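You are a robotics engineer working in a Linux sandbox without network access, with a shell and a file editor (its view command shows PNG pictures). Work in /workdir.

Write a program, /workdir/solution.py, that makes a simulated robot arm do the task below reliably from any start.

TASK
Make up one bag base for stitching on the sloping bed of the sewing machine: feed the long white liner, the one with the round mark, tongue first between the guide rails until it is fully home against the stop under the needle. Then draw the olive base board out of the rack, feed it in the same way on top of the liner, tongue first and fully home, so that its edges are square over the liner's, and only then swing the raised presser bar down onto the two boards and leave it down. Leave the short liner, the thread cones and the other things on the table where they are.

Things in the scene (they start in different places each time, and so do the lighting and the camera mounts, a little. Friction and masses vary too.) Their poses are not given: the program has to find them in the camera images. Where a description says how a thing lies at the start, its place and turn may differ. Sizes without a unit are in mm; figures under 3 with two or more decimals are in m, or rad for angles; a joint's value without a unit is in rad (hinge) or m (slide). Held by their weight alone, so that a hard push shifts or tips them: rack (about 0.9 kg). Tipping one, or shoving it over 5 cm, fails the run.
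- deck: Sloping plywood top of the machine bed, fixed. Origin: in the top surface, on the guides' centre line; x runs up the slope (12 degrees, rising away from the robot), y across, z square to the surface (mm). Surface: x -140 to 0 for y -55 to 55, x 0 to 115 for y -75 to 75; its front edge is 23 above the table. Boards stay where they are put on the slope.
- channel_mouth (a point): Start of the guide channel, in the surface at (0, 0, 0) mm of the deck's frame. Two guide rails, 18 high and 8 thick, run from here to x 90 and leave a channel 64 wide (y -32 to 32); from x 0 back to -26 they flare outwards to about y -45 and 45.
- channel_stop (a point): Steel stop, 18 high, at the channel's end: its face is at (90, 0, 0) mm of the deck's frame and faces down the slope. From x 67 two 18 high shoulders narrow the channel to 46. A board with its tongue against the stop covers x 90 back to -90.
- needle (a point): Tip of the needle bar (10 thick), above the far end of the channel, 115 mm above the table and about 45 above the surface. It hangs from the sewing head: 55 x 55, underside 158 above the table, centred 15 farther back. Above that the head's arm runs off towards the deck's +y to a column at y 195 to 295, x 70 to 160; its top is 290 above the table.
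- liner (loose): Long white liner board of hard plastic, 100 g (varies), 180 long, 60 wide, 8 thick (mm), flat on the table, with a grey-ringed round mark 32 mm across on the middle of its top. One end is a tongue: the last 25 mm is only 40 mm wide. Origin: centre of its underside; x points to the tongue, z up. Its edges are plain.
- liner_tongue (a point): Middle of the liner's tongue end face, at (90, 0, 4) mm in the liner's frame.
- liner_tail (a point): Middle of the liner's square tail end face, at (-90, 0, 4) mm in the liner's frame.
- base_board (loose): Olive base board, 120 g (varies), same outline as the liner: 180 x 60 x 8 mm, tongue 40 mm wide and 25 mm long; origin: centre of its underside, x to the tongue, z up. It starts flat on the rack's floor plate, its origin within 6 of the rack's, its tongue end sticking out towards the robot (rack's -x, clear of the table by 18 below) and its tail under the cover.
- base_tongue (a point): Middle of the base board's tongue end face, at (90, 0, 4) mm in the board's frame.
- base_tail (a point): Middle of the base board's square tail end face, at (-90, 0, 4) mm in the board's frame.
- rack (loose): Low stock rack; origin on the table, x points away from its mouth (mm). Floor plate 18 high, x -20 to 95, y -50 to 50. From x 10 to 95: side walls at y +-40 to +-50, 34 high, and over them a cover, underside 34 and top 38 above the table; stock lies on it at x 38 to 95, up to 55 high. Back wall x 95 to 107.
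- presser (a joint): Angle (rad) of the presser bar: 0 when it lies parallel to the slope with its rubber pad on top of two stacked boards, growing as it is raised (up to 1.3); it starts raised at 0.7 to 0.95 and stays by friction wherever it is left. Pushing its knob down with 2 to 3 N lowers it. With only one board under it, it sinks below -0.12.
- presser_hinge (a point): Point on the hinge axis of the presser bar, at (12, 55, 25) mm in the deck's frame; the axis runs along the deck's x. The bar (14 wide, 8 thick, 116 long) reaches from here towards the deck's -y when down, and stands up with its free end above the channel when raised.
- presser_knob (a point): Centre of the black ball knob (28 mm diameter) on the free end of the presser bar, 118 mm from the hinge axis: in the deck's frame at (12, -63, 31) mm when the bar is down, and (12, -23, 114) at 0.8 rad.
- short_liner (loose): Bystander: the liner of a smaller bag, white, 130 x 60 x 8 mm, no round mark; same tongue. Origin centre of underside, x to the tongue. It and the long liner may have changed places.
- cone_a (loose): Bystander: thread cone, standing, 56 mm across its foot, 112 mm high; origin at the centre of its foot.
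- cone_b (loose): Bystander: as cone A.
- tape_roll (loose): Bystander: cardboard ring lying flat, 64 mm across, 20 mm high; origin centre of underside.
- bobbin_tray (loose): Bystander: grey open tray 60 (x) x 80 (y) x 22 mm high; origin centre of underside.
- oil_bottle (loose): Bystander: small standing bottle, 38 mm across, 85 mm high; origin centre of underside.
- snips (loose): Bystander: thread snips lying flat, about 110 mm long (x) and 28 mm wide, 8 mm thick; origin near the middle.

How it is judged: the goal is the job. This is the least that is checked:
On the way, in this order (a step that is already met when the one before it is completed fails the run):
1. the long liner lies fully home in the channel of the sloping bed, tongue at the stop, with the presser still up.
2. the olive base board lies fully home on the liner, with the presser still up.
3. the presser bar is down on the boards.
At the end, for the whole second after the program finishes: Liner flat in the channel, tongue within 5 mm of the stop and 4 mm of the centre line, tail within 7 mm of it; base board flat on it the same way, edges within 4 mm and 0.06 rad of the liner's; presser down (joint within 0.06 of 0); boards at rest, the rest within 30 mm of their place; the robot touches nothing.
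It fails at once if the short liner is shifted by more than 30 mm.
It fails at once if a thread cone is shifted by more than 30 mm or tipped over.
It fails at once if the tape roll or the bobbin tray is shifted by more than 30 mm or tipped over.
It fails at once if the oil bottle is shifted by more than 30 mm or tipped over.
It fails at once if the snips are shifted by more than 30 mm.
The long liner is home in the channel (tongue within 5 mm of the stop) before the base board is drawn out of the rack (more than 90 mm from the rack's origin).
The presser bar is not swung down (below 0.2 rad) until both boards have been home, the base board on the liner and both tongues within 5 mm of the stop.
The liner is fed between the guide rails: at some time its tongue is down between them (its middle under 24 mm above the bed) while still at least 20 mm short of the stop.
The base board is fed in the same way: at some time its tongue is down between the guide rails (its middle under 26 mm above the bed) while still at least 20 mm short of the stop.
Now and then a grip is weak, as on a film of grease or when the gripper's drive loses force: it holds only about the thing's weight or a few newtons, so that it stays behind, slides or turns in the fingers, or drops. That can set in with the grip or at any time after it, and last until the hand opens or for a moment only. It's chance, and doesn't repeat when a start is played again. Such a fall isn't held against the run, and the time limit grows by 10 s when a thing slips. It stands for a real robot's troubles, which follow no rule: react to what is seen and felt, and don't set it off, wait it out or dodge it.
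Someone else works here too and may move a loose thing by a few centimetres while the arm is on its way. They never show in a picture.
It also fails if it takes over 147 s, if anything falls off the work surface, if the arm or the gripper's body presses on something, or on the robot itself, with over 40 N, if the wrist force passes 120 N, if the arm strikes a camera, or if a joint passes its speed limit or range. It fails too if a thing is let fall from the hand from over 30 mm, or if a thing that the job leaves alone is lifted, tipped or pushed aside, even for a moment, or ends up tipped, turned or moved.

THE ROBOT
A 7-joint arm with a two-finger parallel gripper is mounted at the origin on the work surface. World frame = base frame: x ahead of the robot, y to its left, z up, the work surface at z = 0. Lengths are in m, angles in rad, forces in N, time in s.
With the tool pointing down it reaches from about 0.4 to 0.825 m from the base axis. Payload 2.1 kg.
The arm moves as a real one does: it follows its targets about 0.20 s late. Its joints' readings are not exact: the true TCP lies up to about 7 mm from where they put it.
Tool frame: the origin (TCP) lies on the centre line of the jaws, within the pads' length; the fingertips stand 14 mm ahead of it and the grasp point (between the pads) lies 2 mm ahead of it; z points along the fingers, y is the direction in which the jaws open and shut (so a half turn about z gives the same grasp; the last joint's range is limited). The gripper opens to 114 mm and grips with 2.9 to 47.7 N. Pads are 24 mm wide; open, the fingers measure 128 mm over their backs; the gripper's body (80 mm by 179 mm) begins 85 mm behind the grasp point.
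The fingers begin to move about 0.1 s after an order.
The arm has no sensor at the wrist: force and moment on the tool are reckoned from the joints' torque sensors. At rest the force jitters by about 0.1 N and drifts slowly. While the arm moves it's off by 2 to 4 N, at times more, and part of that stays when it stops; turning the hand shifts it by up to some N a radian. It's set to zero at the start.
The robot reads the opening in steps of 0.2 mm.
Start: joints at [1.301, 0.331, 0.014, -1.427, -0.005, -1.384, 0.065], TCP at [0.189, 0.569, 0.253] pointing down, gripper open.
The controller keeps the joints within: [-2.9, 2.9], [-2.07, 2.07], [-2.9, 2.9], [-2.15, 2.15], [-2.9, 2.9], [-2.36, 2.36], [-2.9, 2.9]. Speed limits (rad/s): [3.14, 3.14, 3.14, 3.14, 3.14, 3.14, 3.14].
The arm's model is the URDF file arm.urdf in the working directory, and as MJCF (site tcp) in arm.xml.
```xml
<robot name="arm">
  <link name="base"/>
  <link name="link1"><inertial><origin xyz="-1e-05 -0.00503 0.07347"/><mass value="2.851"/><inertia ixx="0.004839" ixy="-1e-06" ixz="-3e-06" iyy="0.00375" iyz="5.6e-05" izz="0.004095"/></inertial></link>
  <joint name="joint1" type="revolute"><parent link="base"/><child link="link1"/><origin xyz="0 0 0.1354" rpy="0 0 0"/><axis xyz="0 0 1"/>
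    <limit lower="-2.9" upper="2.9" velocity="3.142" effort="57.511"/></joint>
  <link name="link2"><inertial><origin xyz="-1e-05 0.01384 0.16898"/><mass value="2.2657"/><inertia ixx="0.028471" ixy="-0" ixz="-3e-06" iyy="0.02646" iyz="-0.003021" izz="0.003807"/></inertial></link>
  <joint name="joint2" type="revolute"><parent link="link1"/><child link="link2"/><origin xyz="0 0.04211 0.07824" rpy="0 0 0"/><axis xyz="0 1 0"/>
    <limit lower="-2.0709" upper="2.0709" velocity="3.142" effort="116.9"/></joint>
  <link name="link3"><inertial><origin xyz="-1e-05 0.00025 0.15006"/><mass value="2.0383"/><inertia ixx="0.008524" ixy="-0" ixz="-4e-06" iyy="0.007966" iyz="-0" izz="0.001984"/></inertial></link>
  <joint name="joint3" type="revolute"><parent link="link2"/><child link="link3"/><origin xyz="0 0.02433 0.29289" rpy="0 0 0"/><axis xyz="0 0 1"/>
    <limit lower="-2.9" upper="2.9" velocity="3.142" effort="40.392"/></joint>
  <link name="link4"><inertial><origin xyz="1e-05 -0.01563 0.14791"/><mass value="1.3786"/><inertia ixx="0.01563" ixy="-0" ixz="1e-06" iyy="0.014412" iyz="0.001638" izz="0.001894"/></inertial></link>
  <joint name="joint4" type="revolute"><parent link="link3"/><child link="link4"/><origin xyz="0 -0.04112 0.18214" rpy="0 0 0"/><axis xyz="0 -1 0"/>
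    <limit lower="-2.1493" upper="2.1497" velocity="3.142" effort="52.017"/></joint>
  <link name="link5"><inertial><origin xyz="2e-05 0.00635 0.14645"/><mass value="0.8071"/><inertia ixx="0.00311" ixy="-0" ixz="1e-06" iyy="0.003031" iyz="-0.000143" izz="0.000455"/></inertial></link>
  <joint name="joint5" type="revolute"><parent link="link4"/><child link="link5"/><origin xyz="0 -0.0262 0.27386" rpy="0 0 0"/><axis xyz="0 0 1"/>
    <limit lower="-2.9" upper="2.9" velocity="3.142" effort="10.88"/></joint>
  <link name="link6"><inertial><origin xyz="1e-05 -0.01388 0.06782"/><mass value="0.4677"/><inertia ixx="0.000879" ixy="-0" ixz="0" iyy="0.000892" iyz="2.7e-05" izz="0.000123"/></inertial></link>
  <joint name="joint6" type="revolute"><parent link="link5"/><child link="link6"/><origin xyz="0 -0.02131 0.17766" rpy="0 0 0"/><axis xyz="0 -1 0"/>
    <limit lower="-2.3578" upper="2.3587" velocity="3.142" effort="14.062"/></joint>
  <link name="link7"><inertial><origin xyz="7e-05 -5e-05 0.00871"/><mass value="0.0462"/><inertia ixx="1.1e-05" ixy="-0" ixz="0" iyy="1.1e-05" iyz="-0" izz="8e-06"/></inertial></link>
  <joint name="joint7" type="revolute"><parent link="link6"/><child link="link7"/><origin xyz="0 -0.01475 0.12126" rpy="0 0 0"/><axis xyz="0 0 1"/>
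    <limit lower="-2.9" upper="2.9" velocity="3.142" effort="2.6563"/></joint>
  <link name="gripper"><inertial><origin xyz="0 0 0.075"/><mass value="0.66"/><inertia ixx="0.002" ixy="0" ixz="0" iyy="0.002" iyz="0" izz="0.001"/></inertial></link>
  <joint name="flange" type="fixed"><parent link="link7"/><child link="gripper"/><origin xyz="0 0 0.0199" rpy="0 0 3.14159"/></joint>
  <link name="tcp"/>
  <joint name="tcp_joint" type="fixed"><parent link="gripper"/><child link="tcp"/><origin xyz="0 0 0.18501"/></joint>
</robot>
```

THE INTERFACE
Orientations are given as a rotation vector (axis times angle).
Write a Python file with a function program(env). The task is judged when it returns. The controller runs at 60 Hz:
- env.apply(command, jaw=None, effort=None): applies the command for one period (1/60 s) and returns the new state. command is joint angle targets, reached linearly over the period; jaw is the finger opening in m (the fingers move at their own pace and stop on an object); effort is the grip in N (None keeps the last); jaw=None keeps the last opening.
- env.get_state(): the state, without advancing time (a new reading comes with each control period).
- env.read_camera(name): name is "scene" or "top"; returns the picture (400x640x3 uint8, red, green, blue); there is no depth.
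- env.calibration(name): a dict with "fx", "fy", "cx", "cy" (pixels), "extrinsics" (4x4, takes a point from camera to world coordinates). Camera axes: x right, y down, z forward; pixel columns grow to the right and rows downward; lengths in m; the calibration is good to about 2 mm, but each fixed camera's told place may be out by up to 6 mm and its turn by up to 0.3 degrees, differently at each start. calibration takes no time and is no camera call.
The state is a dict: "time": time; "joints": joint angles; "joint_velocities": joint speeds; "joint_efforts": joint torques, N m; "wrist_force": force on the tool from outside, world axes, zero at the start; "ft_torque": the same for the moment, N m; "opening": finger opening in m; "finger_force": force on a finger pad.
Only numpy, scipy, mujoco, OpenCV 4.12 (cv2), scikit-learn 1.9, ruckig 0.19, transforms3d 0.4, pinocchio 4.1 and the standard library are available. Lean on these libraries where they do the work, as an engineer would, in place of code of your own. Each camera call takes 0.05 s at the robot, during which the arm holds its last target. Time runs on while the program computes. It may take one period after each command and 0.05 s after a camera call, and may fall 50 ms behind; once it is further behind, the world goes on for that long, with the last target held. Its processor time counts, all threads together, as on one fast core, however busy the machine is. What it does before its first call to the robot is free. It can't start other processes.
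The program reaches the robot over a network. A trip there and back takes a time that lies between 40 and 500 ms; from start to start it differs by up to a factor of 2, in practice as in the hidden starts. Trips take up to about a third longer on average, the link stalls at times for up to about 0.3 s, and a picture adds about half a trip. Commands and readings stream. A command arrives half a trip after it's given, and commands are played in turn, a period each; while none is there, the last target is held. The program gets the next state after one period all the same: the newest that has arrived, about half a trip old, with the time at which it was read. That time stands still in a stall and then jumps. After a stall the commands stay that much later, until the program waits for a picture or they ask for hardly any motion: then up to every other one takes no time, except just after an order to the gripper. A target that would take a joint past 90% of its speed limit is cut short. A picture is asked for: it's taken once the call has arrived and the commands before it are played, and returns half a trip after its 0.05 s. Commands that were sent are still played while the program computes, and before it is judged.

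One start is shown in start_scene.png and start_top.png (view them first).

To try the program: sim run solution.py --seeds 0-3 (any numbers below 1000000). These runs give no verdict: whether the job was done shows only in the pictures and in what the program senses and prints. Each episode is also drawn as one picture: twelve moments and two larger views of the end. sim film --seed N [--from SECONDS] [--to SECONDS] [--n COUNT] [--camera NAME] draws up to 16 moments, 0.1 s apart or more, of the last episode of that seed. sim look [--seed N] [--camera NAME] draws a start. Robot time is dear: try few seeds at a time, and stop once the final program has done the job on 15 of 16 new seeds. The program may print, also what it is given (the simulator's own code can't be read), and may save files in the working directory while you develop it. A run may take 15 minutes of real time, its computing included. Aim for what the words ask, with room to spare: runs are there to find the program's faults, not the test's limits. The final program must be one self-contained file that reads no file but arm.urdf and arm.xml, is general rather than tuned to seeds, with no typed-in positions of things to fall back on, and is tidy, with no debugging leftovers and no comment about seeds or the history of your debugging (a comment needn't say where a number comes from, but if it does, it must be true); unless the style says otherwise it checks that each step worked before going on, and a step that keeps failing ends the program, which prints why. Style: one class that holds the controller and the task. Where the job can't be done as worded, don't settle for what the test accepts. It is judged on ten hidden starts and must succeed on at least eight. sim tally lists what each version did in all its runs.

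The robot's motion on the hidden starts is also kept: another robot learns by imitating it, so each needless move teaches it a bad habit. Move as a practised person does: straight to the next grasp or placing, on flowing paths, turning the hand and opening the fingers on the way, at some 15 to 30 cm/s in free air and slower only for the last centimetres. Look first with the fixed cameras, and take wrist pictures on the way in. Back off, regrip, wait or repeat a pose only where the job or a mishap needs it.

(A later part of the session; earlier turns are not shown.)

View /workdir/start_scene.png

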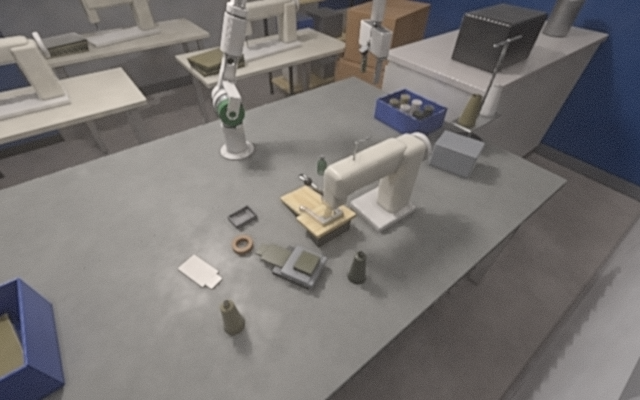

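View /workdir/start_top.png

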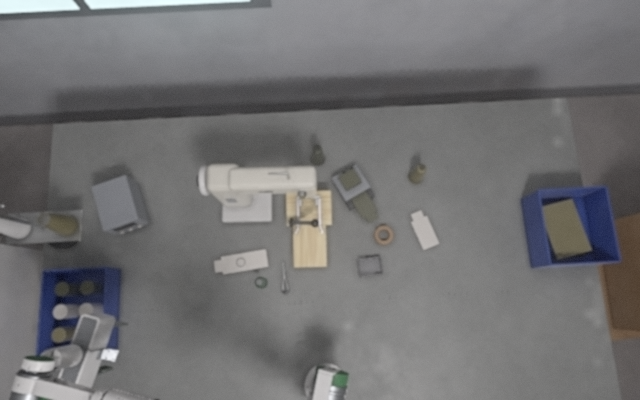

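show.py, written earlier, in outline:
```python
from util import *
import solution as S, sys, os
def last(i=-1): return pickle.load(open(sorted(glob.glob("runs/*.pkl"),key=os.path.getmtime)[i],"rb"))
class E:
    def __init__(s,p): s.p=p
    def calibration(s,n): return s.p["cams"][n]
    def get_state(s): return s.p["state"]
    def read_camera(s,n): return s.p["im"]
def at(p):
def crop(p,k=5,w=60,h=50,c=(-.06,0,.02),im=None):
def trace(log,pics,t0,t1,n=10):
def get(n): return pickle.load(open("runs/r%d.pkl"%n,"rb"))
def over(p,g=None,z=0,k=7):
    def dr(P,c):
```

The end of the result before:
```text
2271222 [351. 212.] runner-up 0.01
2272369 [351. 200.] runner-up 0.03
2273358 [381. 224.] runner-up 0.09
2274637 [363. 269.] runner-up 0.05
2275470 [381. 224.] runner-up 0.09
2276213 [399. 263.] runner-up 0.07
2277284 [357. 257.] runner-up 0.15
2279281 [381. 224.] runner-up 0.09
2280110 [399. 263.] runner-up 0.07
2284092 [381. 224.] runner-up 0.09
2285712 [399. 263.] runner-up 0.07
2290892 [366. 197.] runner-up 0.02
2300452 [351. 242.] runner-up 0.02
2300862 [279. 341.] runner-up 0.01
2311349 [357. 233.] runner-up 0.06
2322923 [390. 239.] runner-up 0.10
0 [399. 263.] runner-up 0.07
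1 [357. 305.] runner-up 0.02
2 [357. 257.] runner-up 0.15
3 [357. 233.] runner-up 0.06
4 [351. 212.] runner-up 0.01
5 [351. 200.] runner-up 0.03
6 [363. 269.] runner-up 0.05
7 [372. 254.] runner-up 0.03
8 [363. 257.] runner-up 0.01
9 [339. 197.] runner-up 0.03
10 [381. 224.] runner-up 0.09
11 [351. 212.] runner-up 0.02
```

```bash
cd /workdir && sed -n '20,80p;124,160p;345,375p;460,545p' solution.py; sed -n '985,1075p' solution.py; python - <<'E'
import ast,re
s=open("solution.py").read(); t=ast.parse(s)
names=[n.name for n in ast.walk(t) if isinstance(n,ast.FunctionDef)]+re.findall(r"\b[A-Z][A-Z_]{2,}\b",s)
print("unused:",[n for n in set(names) if len(re.findall(r"\b%s\b"%n,s))<2])
E
```

```text

RATE = 60
ATTEMPTS = 4

# Arm and hand
TIP = 0.014                         # fingertips ahead of the TCP
WRIST = 0.340                       # wrist centre behind the fingertips
SHOULDER = np.array([0, 0, 0.2136])
MIN_SPAN = 0.451                    # least shoulder-to-wrist distance inside the elbow's range
MAX_TWIST = 2.87
HALF_PAD = 0.012
FAST, BRISK, FEED, SLOW, CREEP, TOUCH = 0.28, 0.16, 0.08, 0.05, 0.012, 0.007    # m/s
TURN_RATE, TILT_RATE, JOINT_RATE = 1.7, 0.6, 2.0                                # rad/s
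JAW_CLEAR, JAW_LOOSE, JAW_PUSH, JAW_PRESS = 0.088, 0.076, 0.036, 0.010          # m
GRIP, PINCH, GUIDE = 40.0, 12.0, 5.0                                            # N
TRAVEL_Z = 0.125                    # over the cones and the bottle

# Boards, rack and machine
HALF_LENGTH, WIDTH, THICK = 0.090, 0.060, 0.008
BOARD = [(-90, -30), (65, -30), (65, -20), (90, -20), (90, 20), (65, 20), (65, 30), (-90, 30)]
DECK = [(-140, -55), (0, -55), (0, -75), (115, -75), (115, 75), (0, 75), (0, 55), (-140, 55)]
RACK = [(-107, -50), (20, -50), (20, 50), (-107, 50)]       # in the frame of the board that lies in it
SLOPE = np.radians(12)
DECK_Z = 0.023 + 0.140 * np.sin(SLOPE)
STOP_X = 0.090
HOME_TAIL_X = STOP_X - 2 * HALF_LENGTH
HAND_LIMIT_X = -0.048               # further up the bed the gripper's body nears the raised knob
RACK_FLOOR, RACK_LIP, RACK_GAP = 0.018, 0.020, 0.008
HINGE = np.array([0.012, 0.055, 0.025])
KNOB_RADIUS = 0.014
PRESSER_UP = 0.95                   # the highest it starts
HOVER = 0.004                       # a board is fed this far above what it will lie on
TAIL_GRASP, RACK_GRASP = -0.064, 0.016
BOTTLE_RADIUS = 0.019
OVER_TRAY, OVER_BOTTLE = 0.028, 0.094   # heights for a board's tail while it overhangs the bed

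# Boxes as (low corner, high corner): the machine's in its level frame, the hand's in its own
HEAD = ((0.068, -0.030, 0.155), (0.132, 0.030, 0.290))
MACHINE_ARM = ((0.068, -0.030, 0.215), (0.140, 0.300, 0.290))
COLUMN = ((0.062, 0.190, 0.0), (0.165, 0.300, 0.290))
PRESSER = ((-0.030, -0.050, 0.0), (0.025, 0.070, 0.190))
HAND_BODY = ((-0.032, -0.090, 0.097), (0.032, 0.090, 0.200))
BRACKET = ((-0.065, -0.025, 0.085), (0.0, 0.025, 0.150))
OPEN_FINGERS = ((-0.012, -0.051, 0.0), (0.012, 0.051, 0.097))
WHOLE_HAND = HAND_BODY, BRACKET, OPEN_FINGERS

# Searching the pictures
WORKSPACE_X, WORKSPACE_EXTENT = 0.54, (0.30, 0.64)
ANY_YAW = np.arange(-np.pi, np.pi, 0.09)
NEAR_YAW = np.arange(-0.54, 0.55, 0.09)
ENOUGH_IN_VIEW = 0.6                # share of an outline
# Stretches of a board's x
WHOLE, TONGUE_HALF, TAIL_END, BEYOND_FINGERS = (-1, 1), (0, 1), (-1, -0.03), (-0.06, 1)


def frame(x=0.0, y=0.0, z=0.0, yaw=0.0, pitch=0.0, roll=0.0):
    """Frame turned by yaw about z, with its x axis raised by pitch, then rolled about that axis."""
    pose = np.eye(4)
    pose[:3, :3] = Rotation.from_euler("ZYX", [yaw, -pitch, roll]).as_matrix()
    pose[:3, 3] = x, y, z
    return pose
    grid = pixels.reshape(len(pixels), -1, 2).astype(np.float32)
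    return cv2.remap(image, grid, None, cv2.INTER_CUBIC, borderMode=cv2.BORDER_REPLICATE).reshape(pixels.shape[:-1])


class BagBaseMaker:
    """Controller and task. A step that goes wrong raises RuntimeError, and `make_home` tries again."""

    def __init__(self, env):
        self.model = mujoco.MjModel.from_xml_path("arm.xml")
        self.data = mujoco.MjData(self.model)
        self.edge = outline(BOARD)
        self.env = env
        self.cameras = {name: dict(env.calibration(name)) for name in ("top", "scene")}
        for camera in self.cameras.values():
            camera["extrinsics"] = np.array(camera["extrinsics"], float)
        self.state = env.get_state()
        self.joints = np.array(self.state["joints"], float)     # commanded
        self.z_error, self.height_known = 0.0, False            # height by the joints minus true height
        self.pose = coords(self.hand_at(self.joints))           # commanded
        self.trail = deque(maxlen=round(0.9 * RATE))            # the latest commanded positions
        self.forces = deque([0.0], maxlen=5)                    # the latest pad forces
        self.lookout = frame(*self.pose)                        # from here the arm hides nothing
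        self.exit = []                                          # legs that take the hand clear, still to run
        self.deck = self.rack = self.free_spot = self.bottle = None
        self.obstacles = None                                   # points to keep the hand from when it grasps
        self.clutter = None                                     # points of the table that are not bare
        self.presser, self.effort = PRESSER_UP, GRIP
        # A board's place is "table", "rack", "half drawn", "bed", "askew" (on other things), "hand" or "unknown".
        self.liner = SimpleNamespace(name="liner", channel="white", on_wood="pale", floor=0.0,
                                     place="table", pose=None, grasp=TAIL_GRASP, tilt=0.0, sighted=False)
        self.base = SimpleNamespace(name="base board", channel="olive", on_wood="drab", floor=THICK,
                                    place="rack", pose=None, grasp=RACK_GRASP, tilt=0.0, sighted=False)

    # ---------------------------------------------------------------- kinematics

    def hand_at(self, joints):
        self.data.qpos[:] = joints
    def visible_share(self, name, points, joints):
        return np.mean(sample(self.hidden(name, joints), self.project(name, points)) < 0.5)

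    def best_view(self, points, joints):
        """The largest share of the points that one camera sees, and that camera's name."""
        return max((self.visible_share(name, points, joints), name) for name in self.cameras)

    def look(self, name):
        """A picture, balanced on the table's grey, as channels in each of which one thing stands out."""
        image = cv2.GaussianBlur(self.env.read_camera(name).astype(np.float32), (0, 0), 0.6)
        self.state = self.env.get_state()
        image *= 120 / np.median(image[130:330:4, 160:480:4].reshape(-1, 3), axis=0)
        red, green, blue = cv2.split(image)
        yellow = (red + green) / 2 - blue
        return SimpleNamespace(name=name, hidden=self.hidden(name, self.state["joints"]),
                               grey=(red + green + blue) / 3, yellow=yellow, white=blue / 3,
                               pale=blue / 3 - 0.4 * yellow, drab=0.5 * green - 0.7 * red,
                               green=np.maximum(green - red, 0) / (green + red + 40),
                               olive=cv2.GaussianBlur(2 * yellow - 2.6 * (red - green), (0, 0), 0.9))

    def masked(self, view, pose):
        """The same picture with a board at this pose counted as hiding what is behind it."""
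        box = corners(((-HALF_LENGTH, -WIDTH / 2, 0), (HALF_LENGTH, WIDTH / 2, THICK)))
        hull = cv2.convexHull(np.rint(self.project(view.name, transform(pose, box))).astype(np.int32))
        return SimpleNamespace(**{**vars(view), "hidden": cv2.fillConvexPoly(view.hidden.copy(), hull, 1)})

    def silhouette(self, name, shape, pose, top, bottom):
        """Outline of a slab as seen: at `bottom` where its side faces the camera, else at `top`."""
        points, normals = shape
        eye = transform(np.linalg.inv(pose), self.cameras[name]["extrinsics"][:3, 3])
        facing = np.sum((eye - points) * normals, axis=1) > 0
        def place(p):
            return frame(p[0], p[1], DECK_Z, p[2], SLOPE)

        shape = self.silhouette(view.name, shape, place(guess), 0, -0.010)
        found, quality = self.fit(view, "yellow", shape, place, guess)
        if quality < 0.4:
            raise RuntimeError(f"the {view.name} camera does not show the machine's bed")
        return found

    def find_liner(self, top):
        """The long liner, which may reach under the racked base board. A poor first match may be the short one."""
        top, matches = self.masked(top, self.base.pose), []
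        for _ in range(2):
            matches.append(self.find(top, "white", frame(WORKSPACE_X), WORKSPACE_EXTENT, ANY_YAW))
            if matches[-1][1] > 0.9:
                break
            top = self.masked(top, matches[-1][0])
        return max(matches, key=lambda match: match[1])

    def covered(self, view, points):
        """Which of the points the picture shows darker or yellower than the bare table."""
        darker = 1 - view.grey / cv2.medianBlur(view.grey.clip(1, 255).astype(np.uint8), 61)
        return sample(np.maximum(darker, view.yellow / 80), self.project(view.name, points)) > 0.2

    def find_cones(self, views):
        """Points at a cone's top height under which both cameras show something all the way up."""
        grid = table_grid(0.006)
        by_machine, by_rack = (transform(np.linalg.inv(pose), grid) for pose in (self.machine, self.rack))
        solid = (by_machine[..., 0] < -0.15) | (np.abs(by_machine[..., 1] - 0.12) > 0.23)
        solid &= (np.abs(by_rack[..., :2]) > [0.14, 0.065]).any(axis=-1)
        columns = np.stack([grid + [0, 0, z] for z in (0.02, 0.05, 0.08, 0.095)], axis=2)
        for view in views:
            solid &= self.covered(view, columns).all(axis=2)
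        return grid[solid] + [0, 0, 0.105]

    def find_bottle(self, top, scene):
        """The oil bottle's foot: a dark green spot from above, green to the scene camera too unless hidden from it."""
        grid = table_grid(0.003)

        def spots(view, image, z):
            contrast = cv2.GaussianBlur(image, (0, 0), 2.5) - cv2.GaussianBlur(image, (0, 0), 6)
            return sample(contrast, self.project(view.name, grid + [0, 0, z])).clip(0)

        hidden = sample(scene.hidden, self.project("scene", grid + [0, 0, 0.035])) > 0.5
        score = spots(top, top.green, 0.03) * spots(top, -top.grey, 0.01)
        score *= np.maximum(spots(scene, scene.green, 0.035), 0.01 * hidden)
        return frame(*grid[np.unravel_index(score.argmax(), score.shape)])

    def survey(self):
        """Find the bed in both cameras, bring the two into agreement, and find the boards and what is in the way."""
        top, scene = self.look("top"), self.look("scene")
        by_top = self.find_deck(top, frame(WORKSPACE_X, 0, DECK_Z), (0.26, 0.45), np.arange(-0.6, 0.61, 0.06))
        self.deck = frame(*by_top[:2], DECK_Z, by_top[2], SLOPE)
        scene.hidden = self.hidden("scene", self.joints)
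        by_scene = self.find_deck(scene, self.deck @ frame(z=-0.005), (0.032, 0.032), [0])
        x, y, _ = (by_top + by_scene) / 2
        self.deck = frame(x, y, DECK_Z, 0.75 * by_top[2] + 0.25 * by_scene[2], SLOPE)
        for view, seen in ((top, by_top), (scene, by_scene)):
            self.cameras[view.name]["extrinsics"][:2, 3] += [x, y] - seen[:2]
        self.presser = self.presser_angle(top)
        top.hidden = self.hidden("top", self.joints)
        self.base.pose, quality = self.find(top, "olive", frame(WORKSPACE_X, 0, RACK_FLOOR), WORKSPACE_EXTENT,
                                            np.pi + np.arange(-0.9, 0.91, 0.09), TONGUE_HALF)
        if quality < 0.55:
            raise RuntimeError("the base board is not to be seen")
        self.liner.pose, quality = self.find_liner(top)
        if quality < 0.78:
            raise RuntimeError("the long liner is not to be seen")
        self.rack, self.free_spot = self.base.pose.copy(), self.liner.pose.copy()
        self.bottle = self.find_bottle(top, scene)
        girth = [transform(self.bottle @ frame(yaw=yaw), [BOTTLE_RADIUS, 0, 0.04]) for yaw in ANY_YAW]
        low = table_grid(0.006) + [0, 0, 0.015]
        cardboard = low[sample(top.yellow, self.project("top", low)) > 25]
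        self.obstacles = np.vstack([self.find_cones((top, scene)), girth, cardboard,
                                    transform(self.rack, outline(RACK)[0])])
        self.clutter = low[self.covered(top, low)]

    def shift_world(self, forward=0.0, left=0.0):
        """Move the cameras and what they have located, so that they agree with the arm."""
        shift = self.machine[:3, :2] @ [forward, left]
        cameras = [camera["extrinsics"] for camera in self.cameras.values()]
        for pose in cameras + [self.deck, self.rack, self.free_spot, self.bottle, self.base.pose]:
            pose[:3, 3] += shift

    def tail_in_channel(self, view, board):
        """How far up the bed a board's tail lies, or None if it is not on the bed and in line with the channel."""
        over = self.at_tail(tail_x, 0.03)
        self.travel(self.raised(over), jaw=JAW_CLEAR)
        self.square([(over, BRISK)], tail_x)
        return self.push_home(board, tail_x, straightened=True)

    # ---------------------------------------------------------------- the job

    def load(self, board):
        """Take a board from where it lies and feed it. True if it met the stop."""
        self.grip(board)
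        if board.place in ("askew", "bed") or board.tilt:
            self.move(self.lift(board))
            self.set_down(board)
            if board.place != "table":
                raise RuntimeError(f"the {board.name} slipped from the fingers")
            self.grip(board)
        dodge, past = self.plan_entry(board)
        self.bring(board, dodge)
        return self.feed(board, dodge, past)

    def make_home(self, board, move_on):
        """Get a board home. `move_on` goes to the next step's start and returns a picture to check it by."""
        tail_x = None
        for _ in range(ATTEMPTS):
            if tail_x is None and board.place == "unknown":
                tail_x = self.relocate(board)
            try:
                stopped = self.load(board) if tail_x is None else self.mend(board, tail_x)
                if stopped and board is self.base:
                    self.square([], HOME_TAIL_X)
                self.plan_exit()
                tail_x = self.tail_in_channel(move_on(), board)
                if tail_x is not None:
                    home = tail_x > HOME_TAIL_X - (0.011 if stopped else 0.003)
                    if board is self.liner or not home:
                        # The tail lies about where the hand let go, and so shows its error on the channel's line.
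                        self.shift_world(left=np.clip(-0.7 * relative(self.deck, board.pose)[1], -0.003, 0.003))
                    if home:
                        return
                print(f"The {board.name} is not home yet.")
                self.base.sighted = False
            except RuntimeError as mishap:
                print(f"Trying again: {mishap}.")
                tail_x = None
                if board.place == "hand":
                    self.set_down(board)
                else:
                    self.hold(0.4, jaw=JAW_CLEAR)
                    self.plan_exit()
        raise RuntimeError(f"the {board.name} would not go home in {ATTEMPTS} tries")

    def pressing(self, angle, above=0.0):
        """The hand with its fingertips on the knob, shifting as the ball rolls under them."""
        return self.deck @ frame(*(self.knob(angle) + [0, 0.006 * angle, KNOB_RADIUS + above]))

    def go_over_knob(self):
        """Rise from the boards to just over the raised knob, closing the fingers once they are clear."""
        self.exit = []
        ready = self.pressing(PRESSER_UP, 0.012)
        legs = [(frame(*self.pose) @ frame(z=0.03), BRISK), (ready @ frame(-0.06), FAST), (ready, FAST)]
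        self.move(legs, jaw=JAW_PRESS, jaw_above=self.pose[2] + 0.035)
        return self.look("scene")

    def lower_presser(self):
        """Push the knob round its arc until the pad bears on the boards, and leave it there."""
        angle, legs, down = PRESSER_UP, [], self.pressing(0)
        for _ in range(ATTEMPTS):
            legs += [(self.pressing(a), 0.11) for a in np.linspace(angle, 0.1, 12)]
            legs += [(self.pressing(0), SLOW), (self.pressing(0, -0.010), 0.005)]
            self.move(legs, until=lambda: min(self.forces) > 2.5 and relative(down, self.hand)[2] < 0.007)
            self.move([(self.pressing(0, 0.04), BRISK), (self.pressing(0, 0.07) @ frame(-0.07), FAST)])
            angle = self.presser_angle(self.look("scene"))
            if angle < 0.11:
                return
            print("The presser is not down yet.")
            angle = max(angle, 0) + 0.1
            legs = [(self.pressing(angle, 0.03) @ frame(-0.07), FAST), (self.pressing(angle, 0.03), FAST)]
        raise RuntimeError(f"the presser would not stay down in {ATTEMPTS} tries")

    def run(self):
        self.survey()
        self.make_home(self.liner, lambda: self.approach(self.base))
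        self.make_home(self.base, self.go_over_knob)
        self.lower_presser()
        print("Both boards are home and the presser is down.")


def program(env):
    try:
        BagBaseMaker(env).run()
    except RuntimeError as reason:
unused: ['__init__', 'INTER_CUBIC', 'ZYX', 'TCP', 'program', 'BORDER_REPLICATE']
```

```bash
cd /workdir && md5sum solution.py && sim run solution.py --seeds 300-303 | grep -v drawn; sim tally | tail -1
```

```text
b8147100d542da274ced1cb558e12250  solution.py
seed 300: stopped at 32.39 s: joint 7 passed its speed limit (32.39 s, 0.22 s of it while the program computed)
  peaks (forces smoothed over 0.04 s; joint_speed as a share of its limit): {'wrist_N': 41.0, 'joint_speed': 1.33}; upsets: ['liner was moved 15 mm at 5.5 s']
seed 301: ran (41.83 s, 0.19 s of it while the program computed)
  peaks (forces smoothed over 0.04 s; joint_speed as a share of its limit): {'wrist_N': 19.48, 'joint_speed': 0.49}; upsets: ['liner was moved 23 mm at 4.3 s']
  printed:
    Both boards are home and the presser is down.
seed 302: ran (45.45 s, 0.19 s of it while the program computed)
  peaks (forces smoothed over 0.04 s; joint_speed as a share of its limit): {'wrist_N': 20.44, 'joint_speed': 0.51}; upsets: ['liner was moved 35 mm at 5.1 s']
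  printed:
    Both boards are home and the presser is down.
seed 303: ran (49.09 s, 0.2 s of it while the program computed)
  peaks (forces smoothed over 0.04 s; joint_speed as a share of its limit): {'wrist_N': 18.98, 'joint_speed': 0.63}
  printed:
    Trying again: the grip on the liner gave way.
    Both boards are home and the presser is down.
4 run
version 35, solution.py as it stands: 4 runs, on seeds 300-303; peak wrist force 41 N, highest fall 2 mm, largest shift of a thing to be left alone 1 mm
```

```bash
cd /workdir && sim film --seed 300 --from 26.4 --to 32.4 --n 16 --camera scene; python - <<'E'
import cv2,glob,os,numpy as np
f=sorted(glob.glob("pics/part_*_300.png"),key=os.path.getmtime)[-1]; im=cv2.imread(f)
h,w=im.shape[0]//4,im.shape[1]//4
t=[cv2.resize(im[r*h+50:r*h+170,c*w+85:c*w+225],None,fx=3.2,fy=3.2,interpolation=cv2.INTER_CUBIC) for r in range(4) for c in range(4)]
cv2.imwrite("pics/a.png",np.vstack([np.hstack(t[i:i+4]) for i in (0,4,8,12)]))
E
```

View /workdir/pics/a.png

```text
picture: /workdir/pics/part_16_300.png
```

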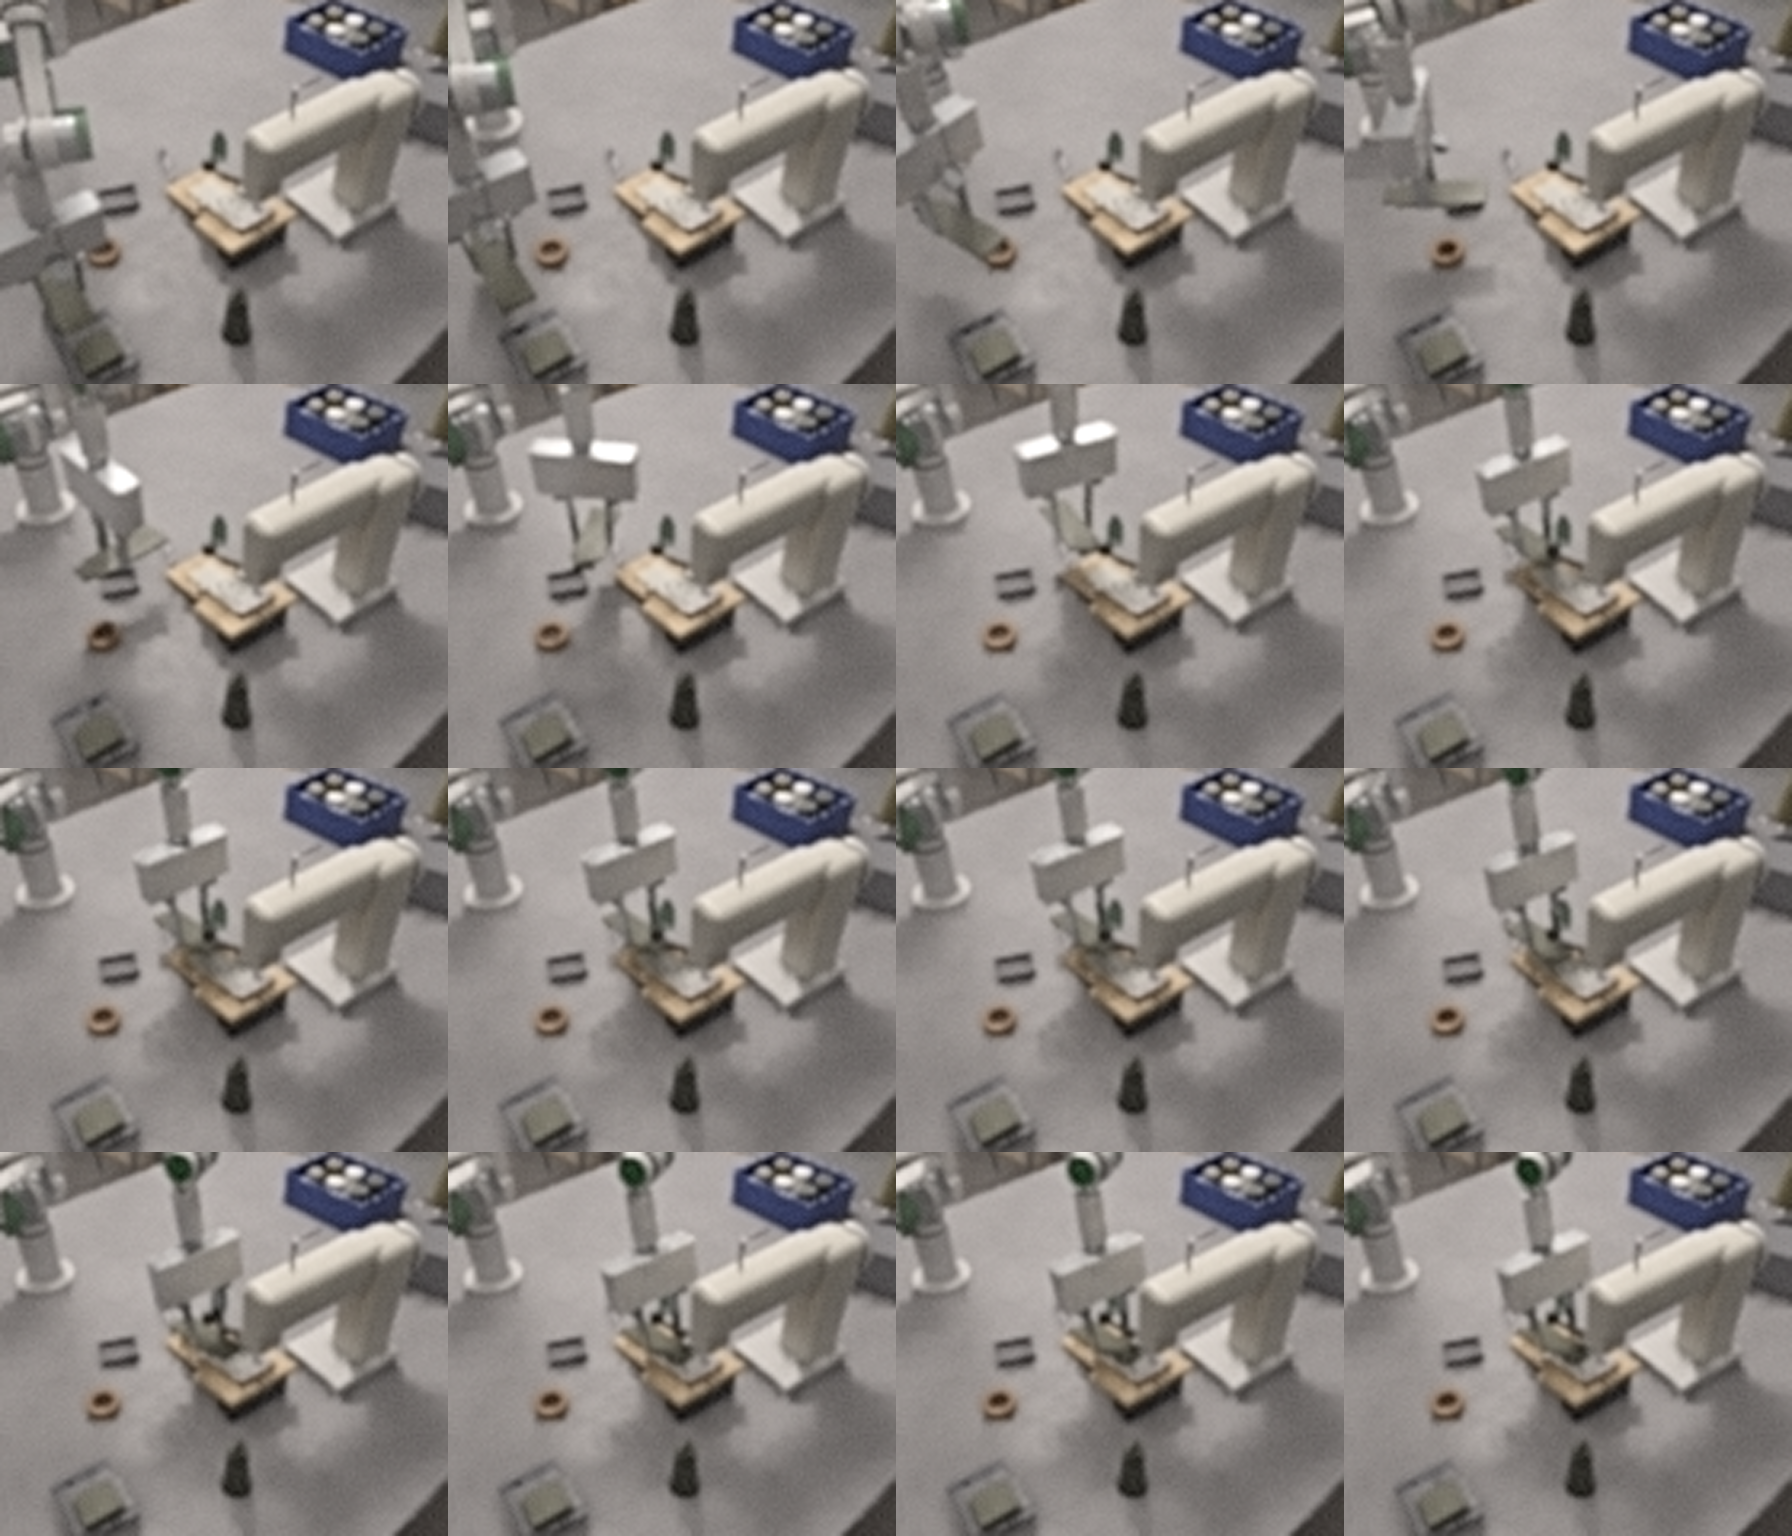

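```bash
cd /workdir && ./mkdev.sh && python - <<'E'
s=open("dev.py").read()
s=s.replace("""s.log.append((s.m.pose.copy(),q.copy(),st,jaw)); return st""","""s.log.append((s.m.pose.copy(),q.copy(),st,jaw))
        if s.step=="feed base board" and len(s.log)-s.t0>3: raise RuntimeError("enough")
        return st""").replace("except RuntimeError as mishap:","except KeyError as mishap:")
open("dev.py","w").write(s)
E
sim run dev.py --seeds 300; python - <<'E'
from show import *
log,pics=last(); p=pics[-1]; m=at(p); v=m.look("scene")
def ch(x,k):
    q=dict(p); q["im"]=np.dstack([np.clip(x*k+100,0,255).astype(np.uint8)]*3); return over(q,.016)
grid([over(p,.016),ch(v.olive,2),ch(v.yellow,3),over(pics[-2],None,0)],2)
E
```

View /workdir/pics/a.png

```text
seed 300: ran (31.62 s, 0.15 s of it while the program computed)
  peaks (forces smoothed over 0.04 s; joint_speed as a share of its limit): {'wrist_N': 21.5, 'joint_speed': 0.49}; upsets: ['liner was moved 15 mm at 5.4 s']
  printed:
     1.5 presser 0.70
     1.5 pic 1 top olive [  28.2 -248.8  170.1] 0.95
     1.5 pic 1 top white [-133.2 -326.3  173.6] 1.00
     6.3 pic 2 scene white [11.   7.8 -0.8] 0.89
     9.9 gripped table -64 z1.4 open 60.0
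     9.9 bottle [-169.6  104.2] swing 0.0 z 28 past -8
     14.6 pic 3 scene white [3.  7.3 1.1] 0.73
     18.4 stop at 90.3 left -2.0
     22.7 pic 4 scene olive [-3.1 -0.9  2.3] 0.84
     22.7 pic 4 scene pale [18.  -2.5 -0. ] 0.72
     22.7 tail -92.0
     24.9 gripped rack 16 z1.4 open 59.5
     24.9 bottle [-169.6  104.2] swing 0.0 z 28 past -8
     29.7 pic 5 scene olive [-5.1 -3.3 -3.2] 0.74
    Stopped: enough
    runs/r2328942.pkl deck [538.5  91.8  -5.6] qmax [214. 284.]
seed 300 drawn, picture: /workdir/pics/film_102_300.png
1 run
```

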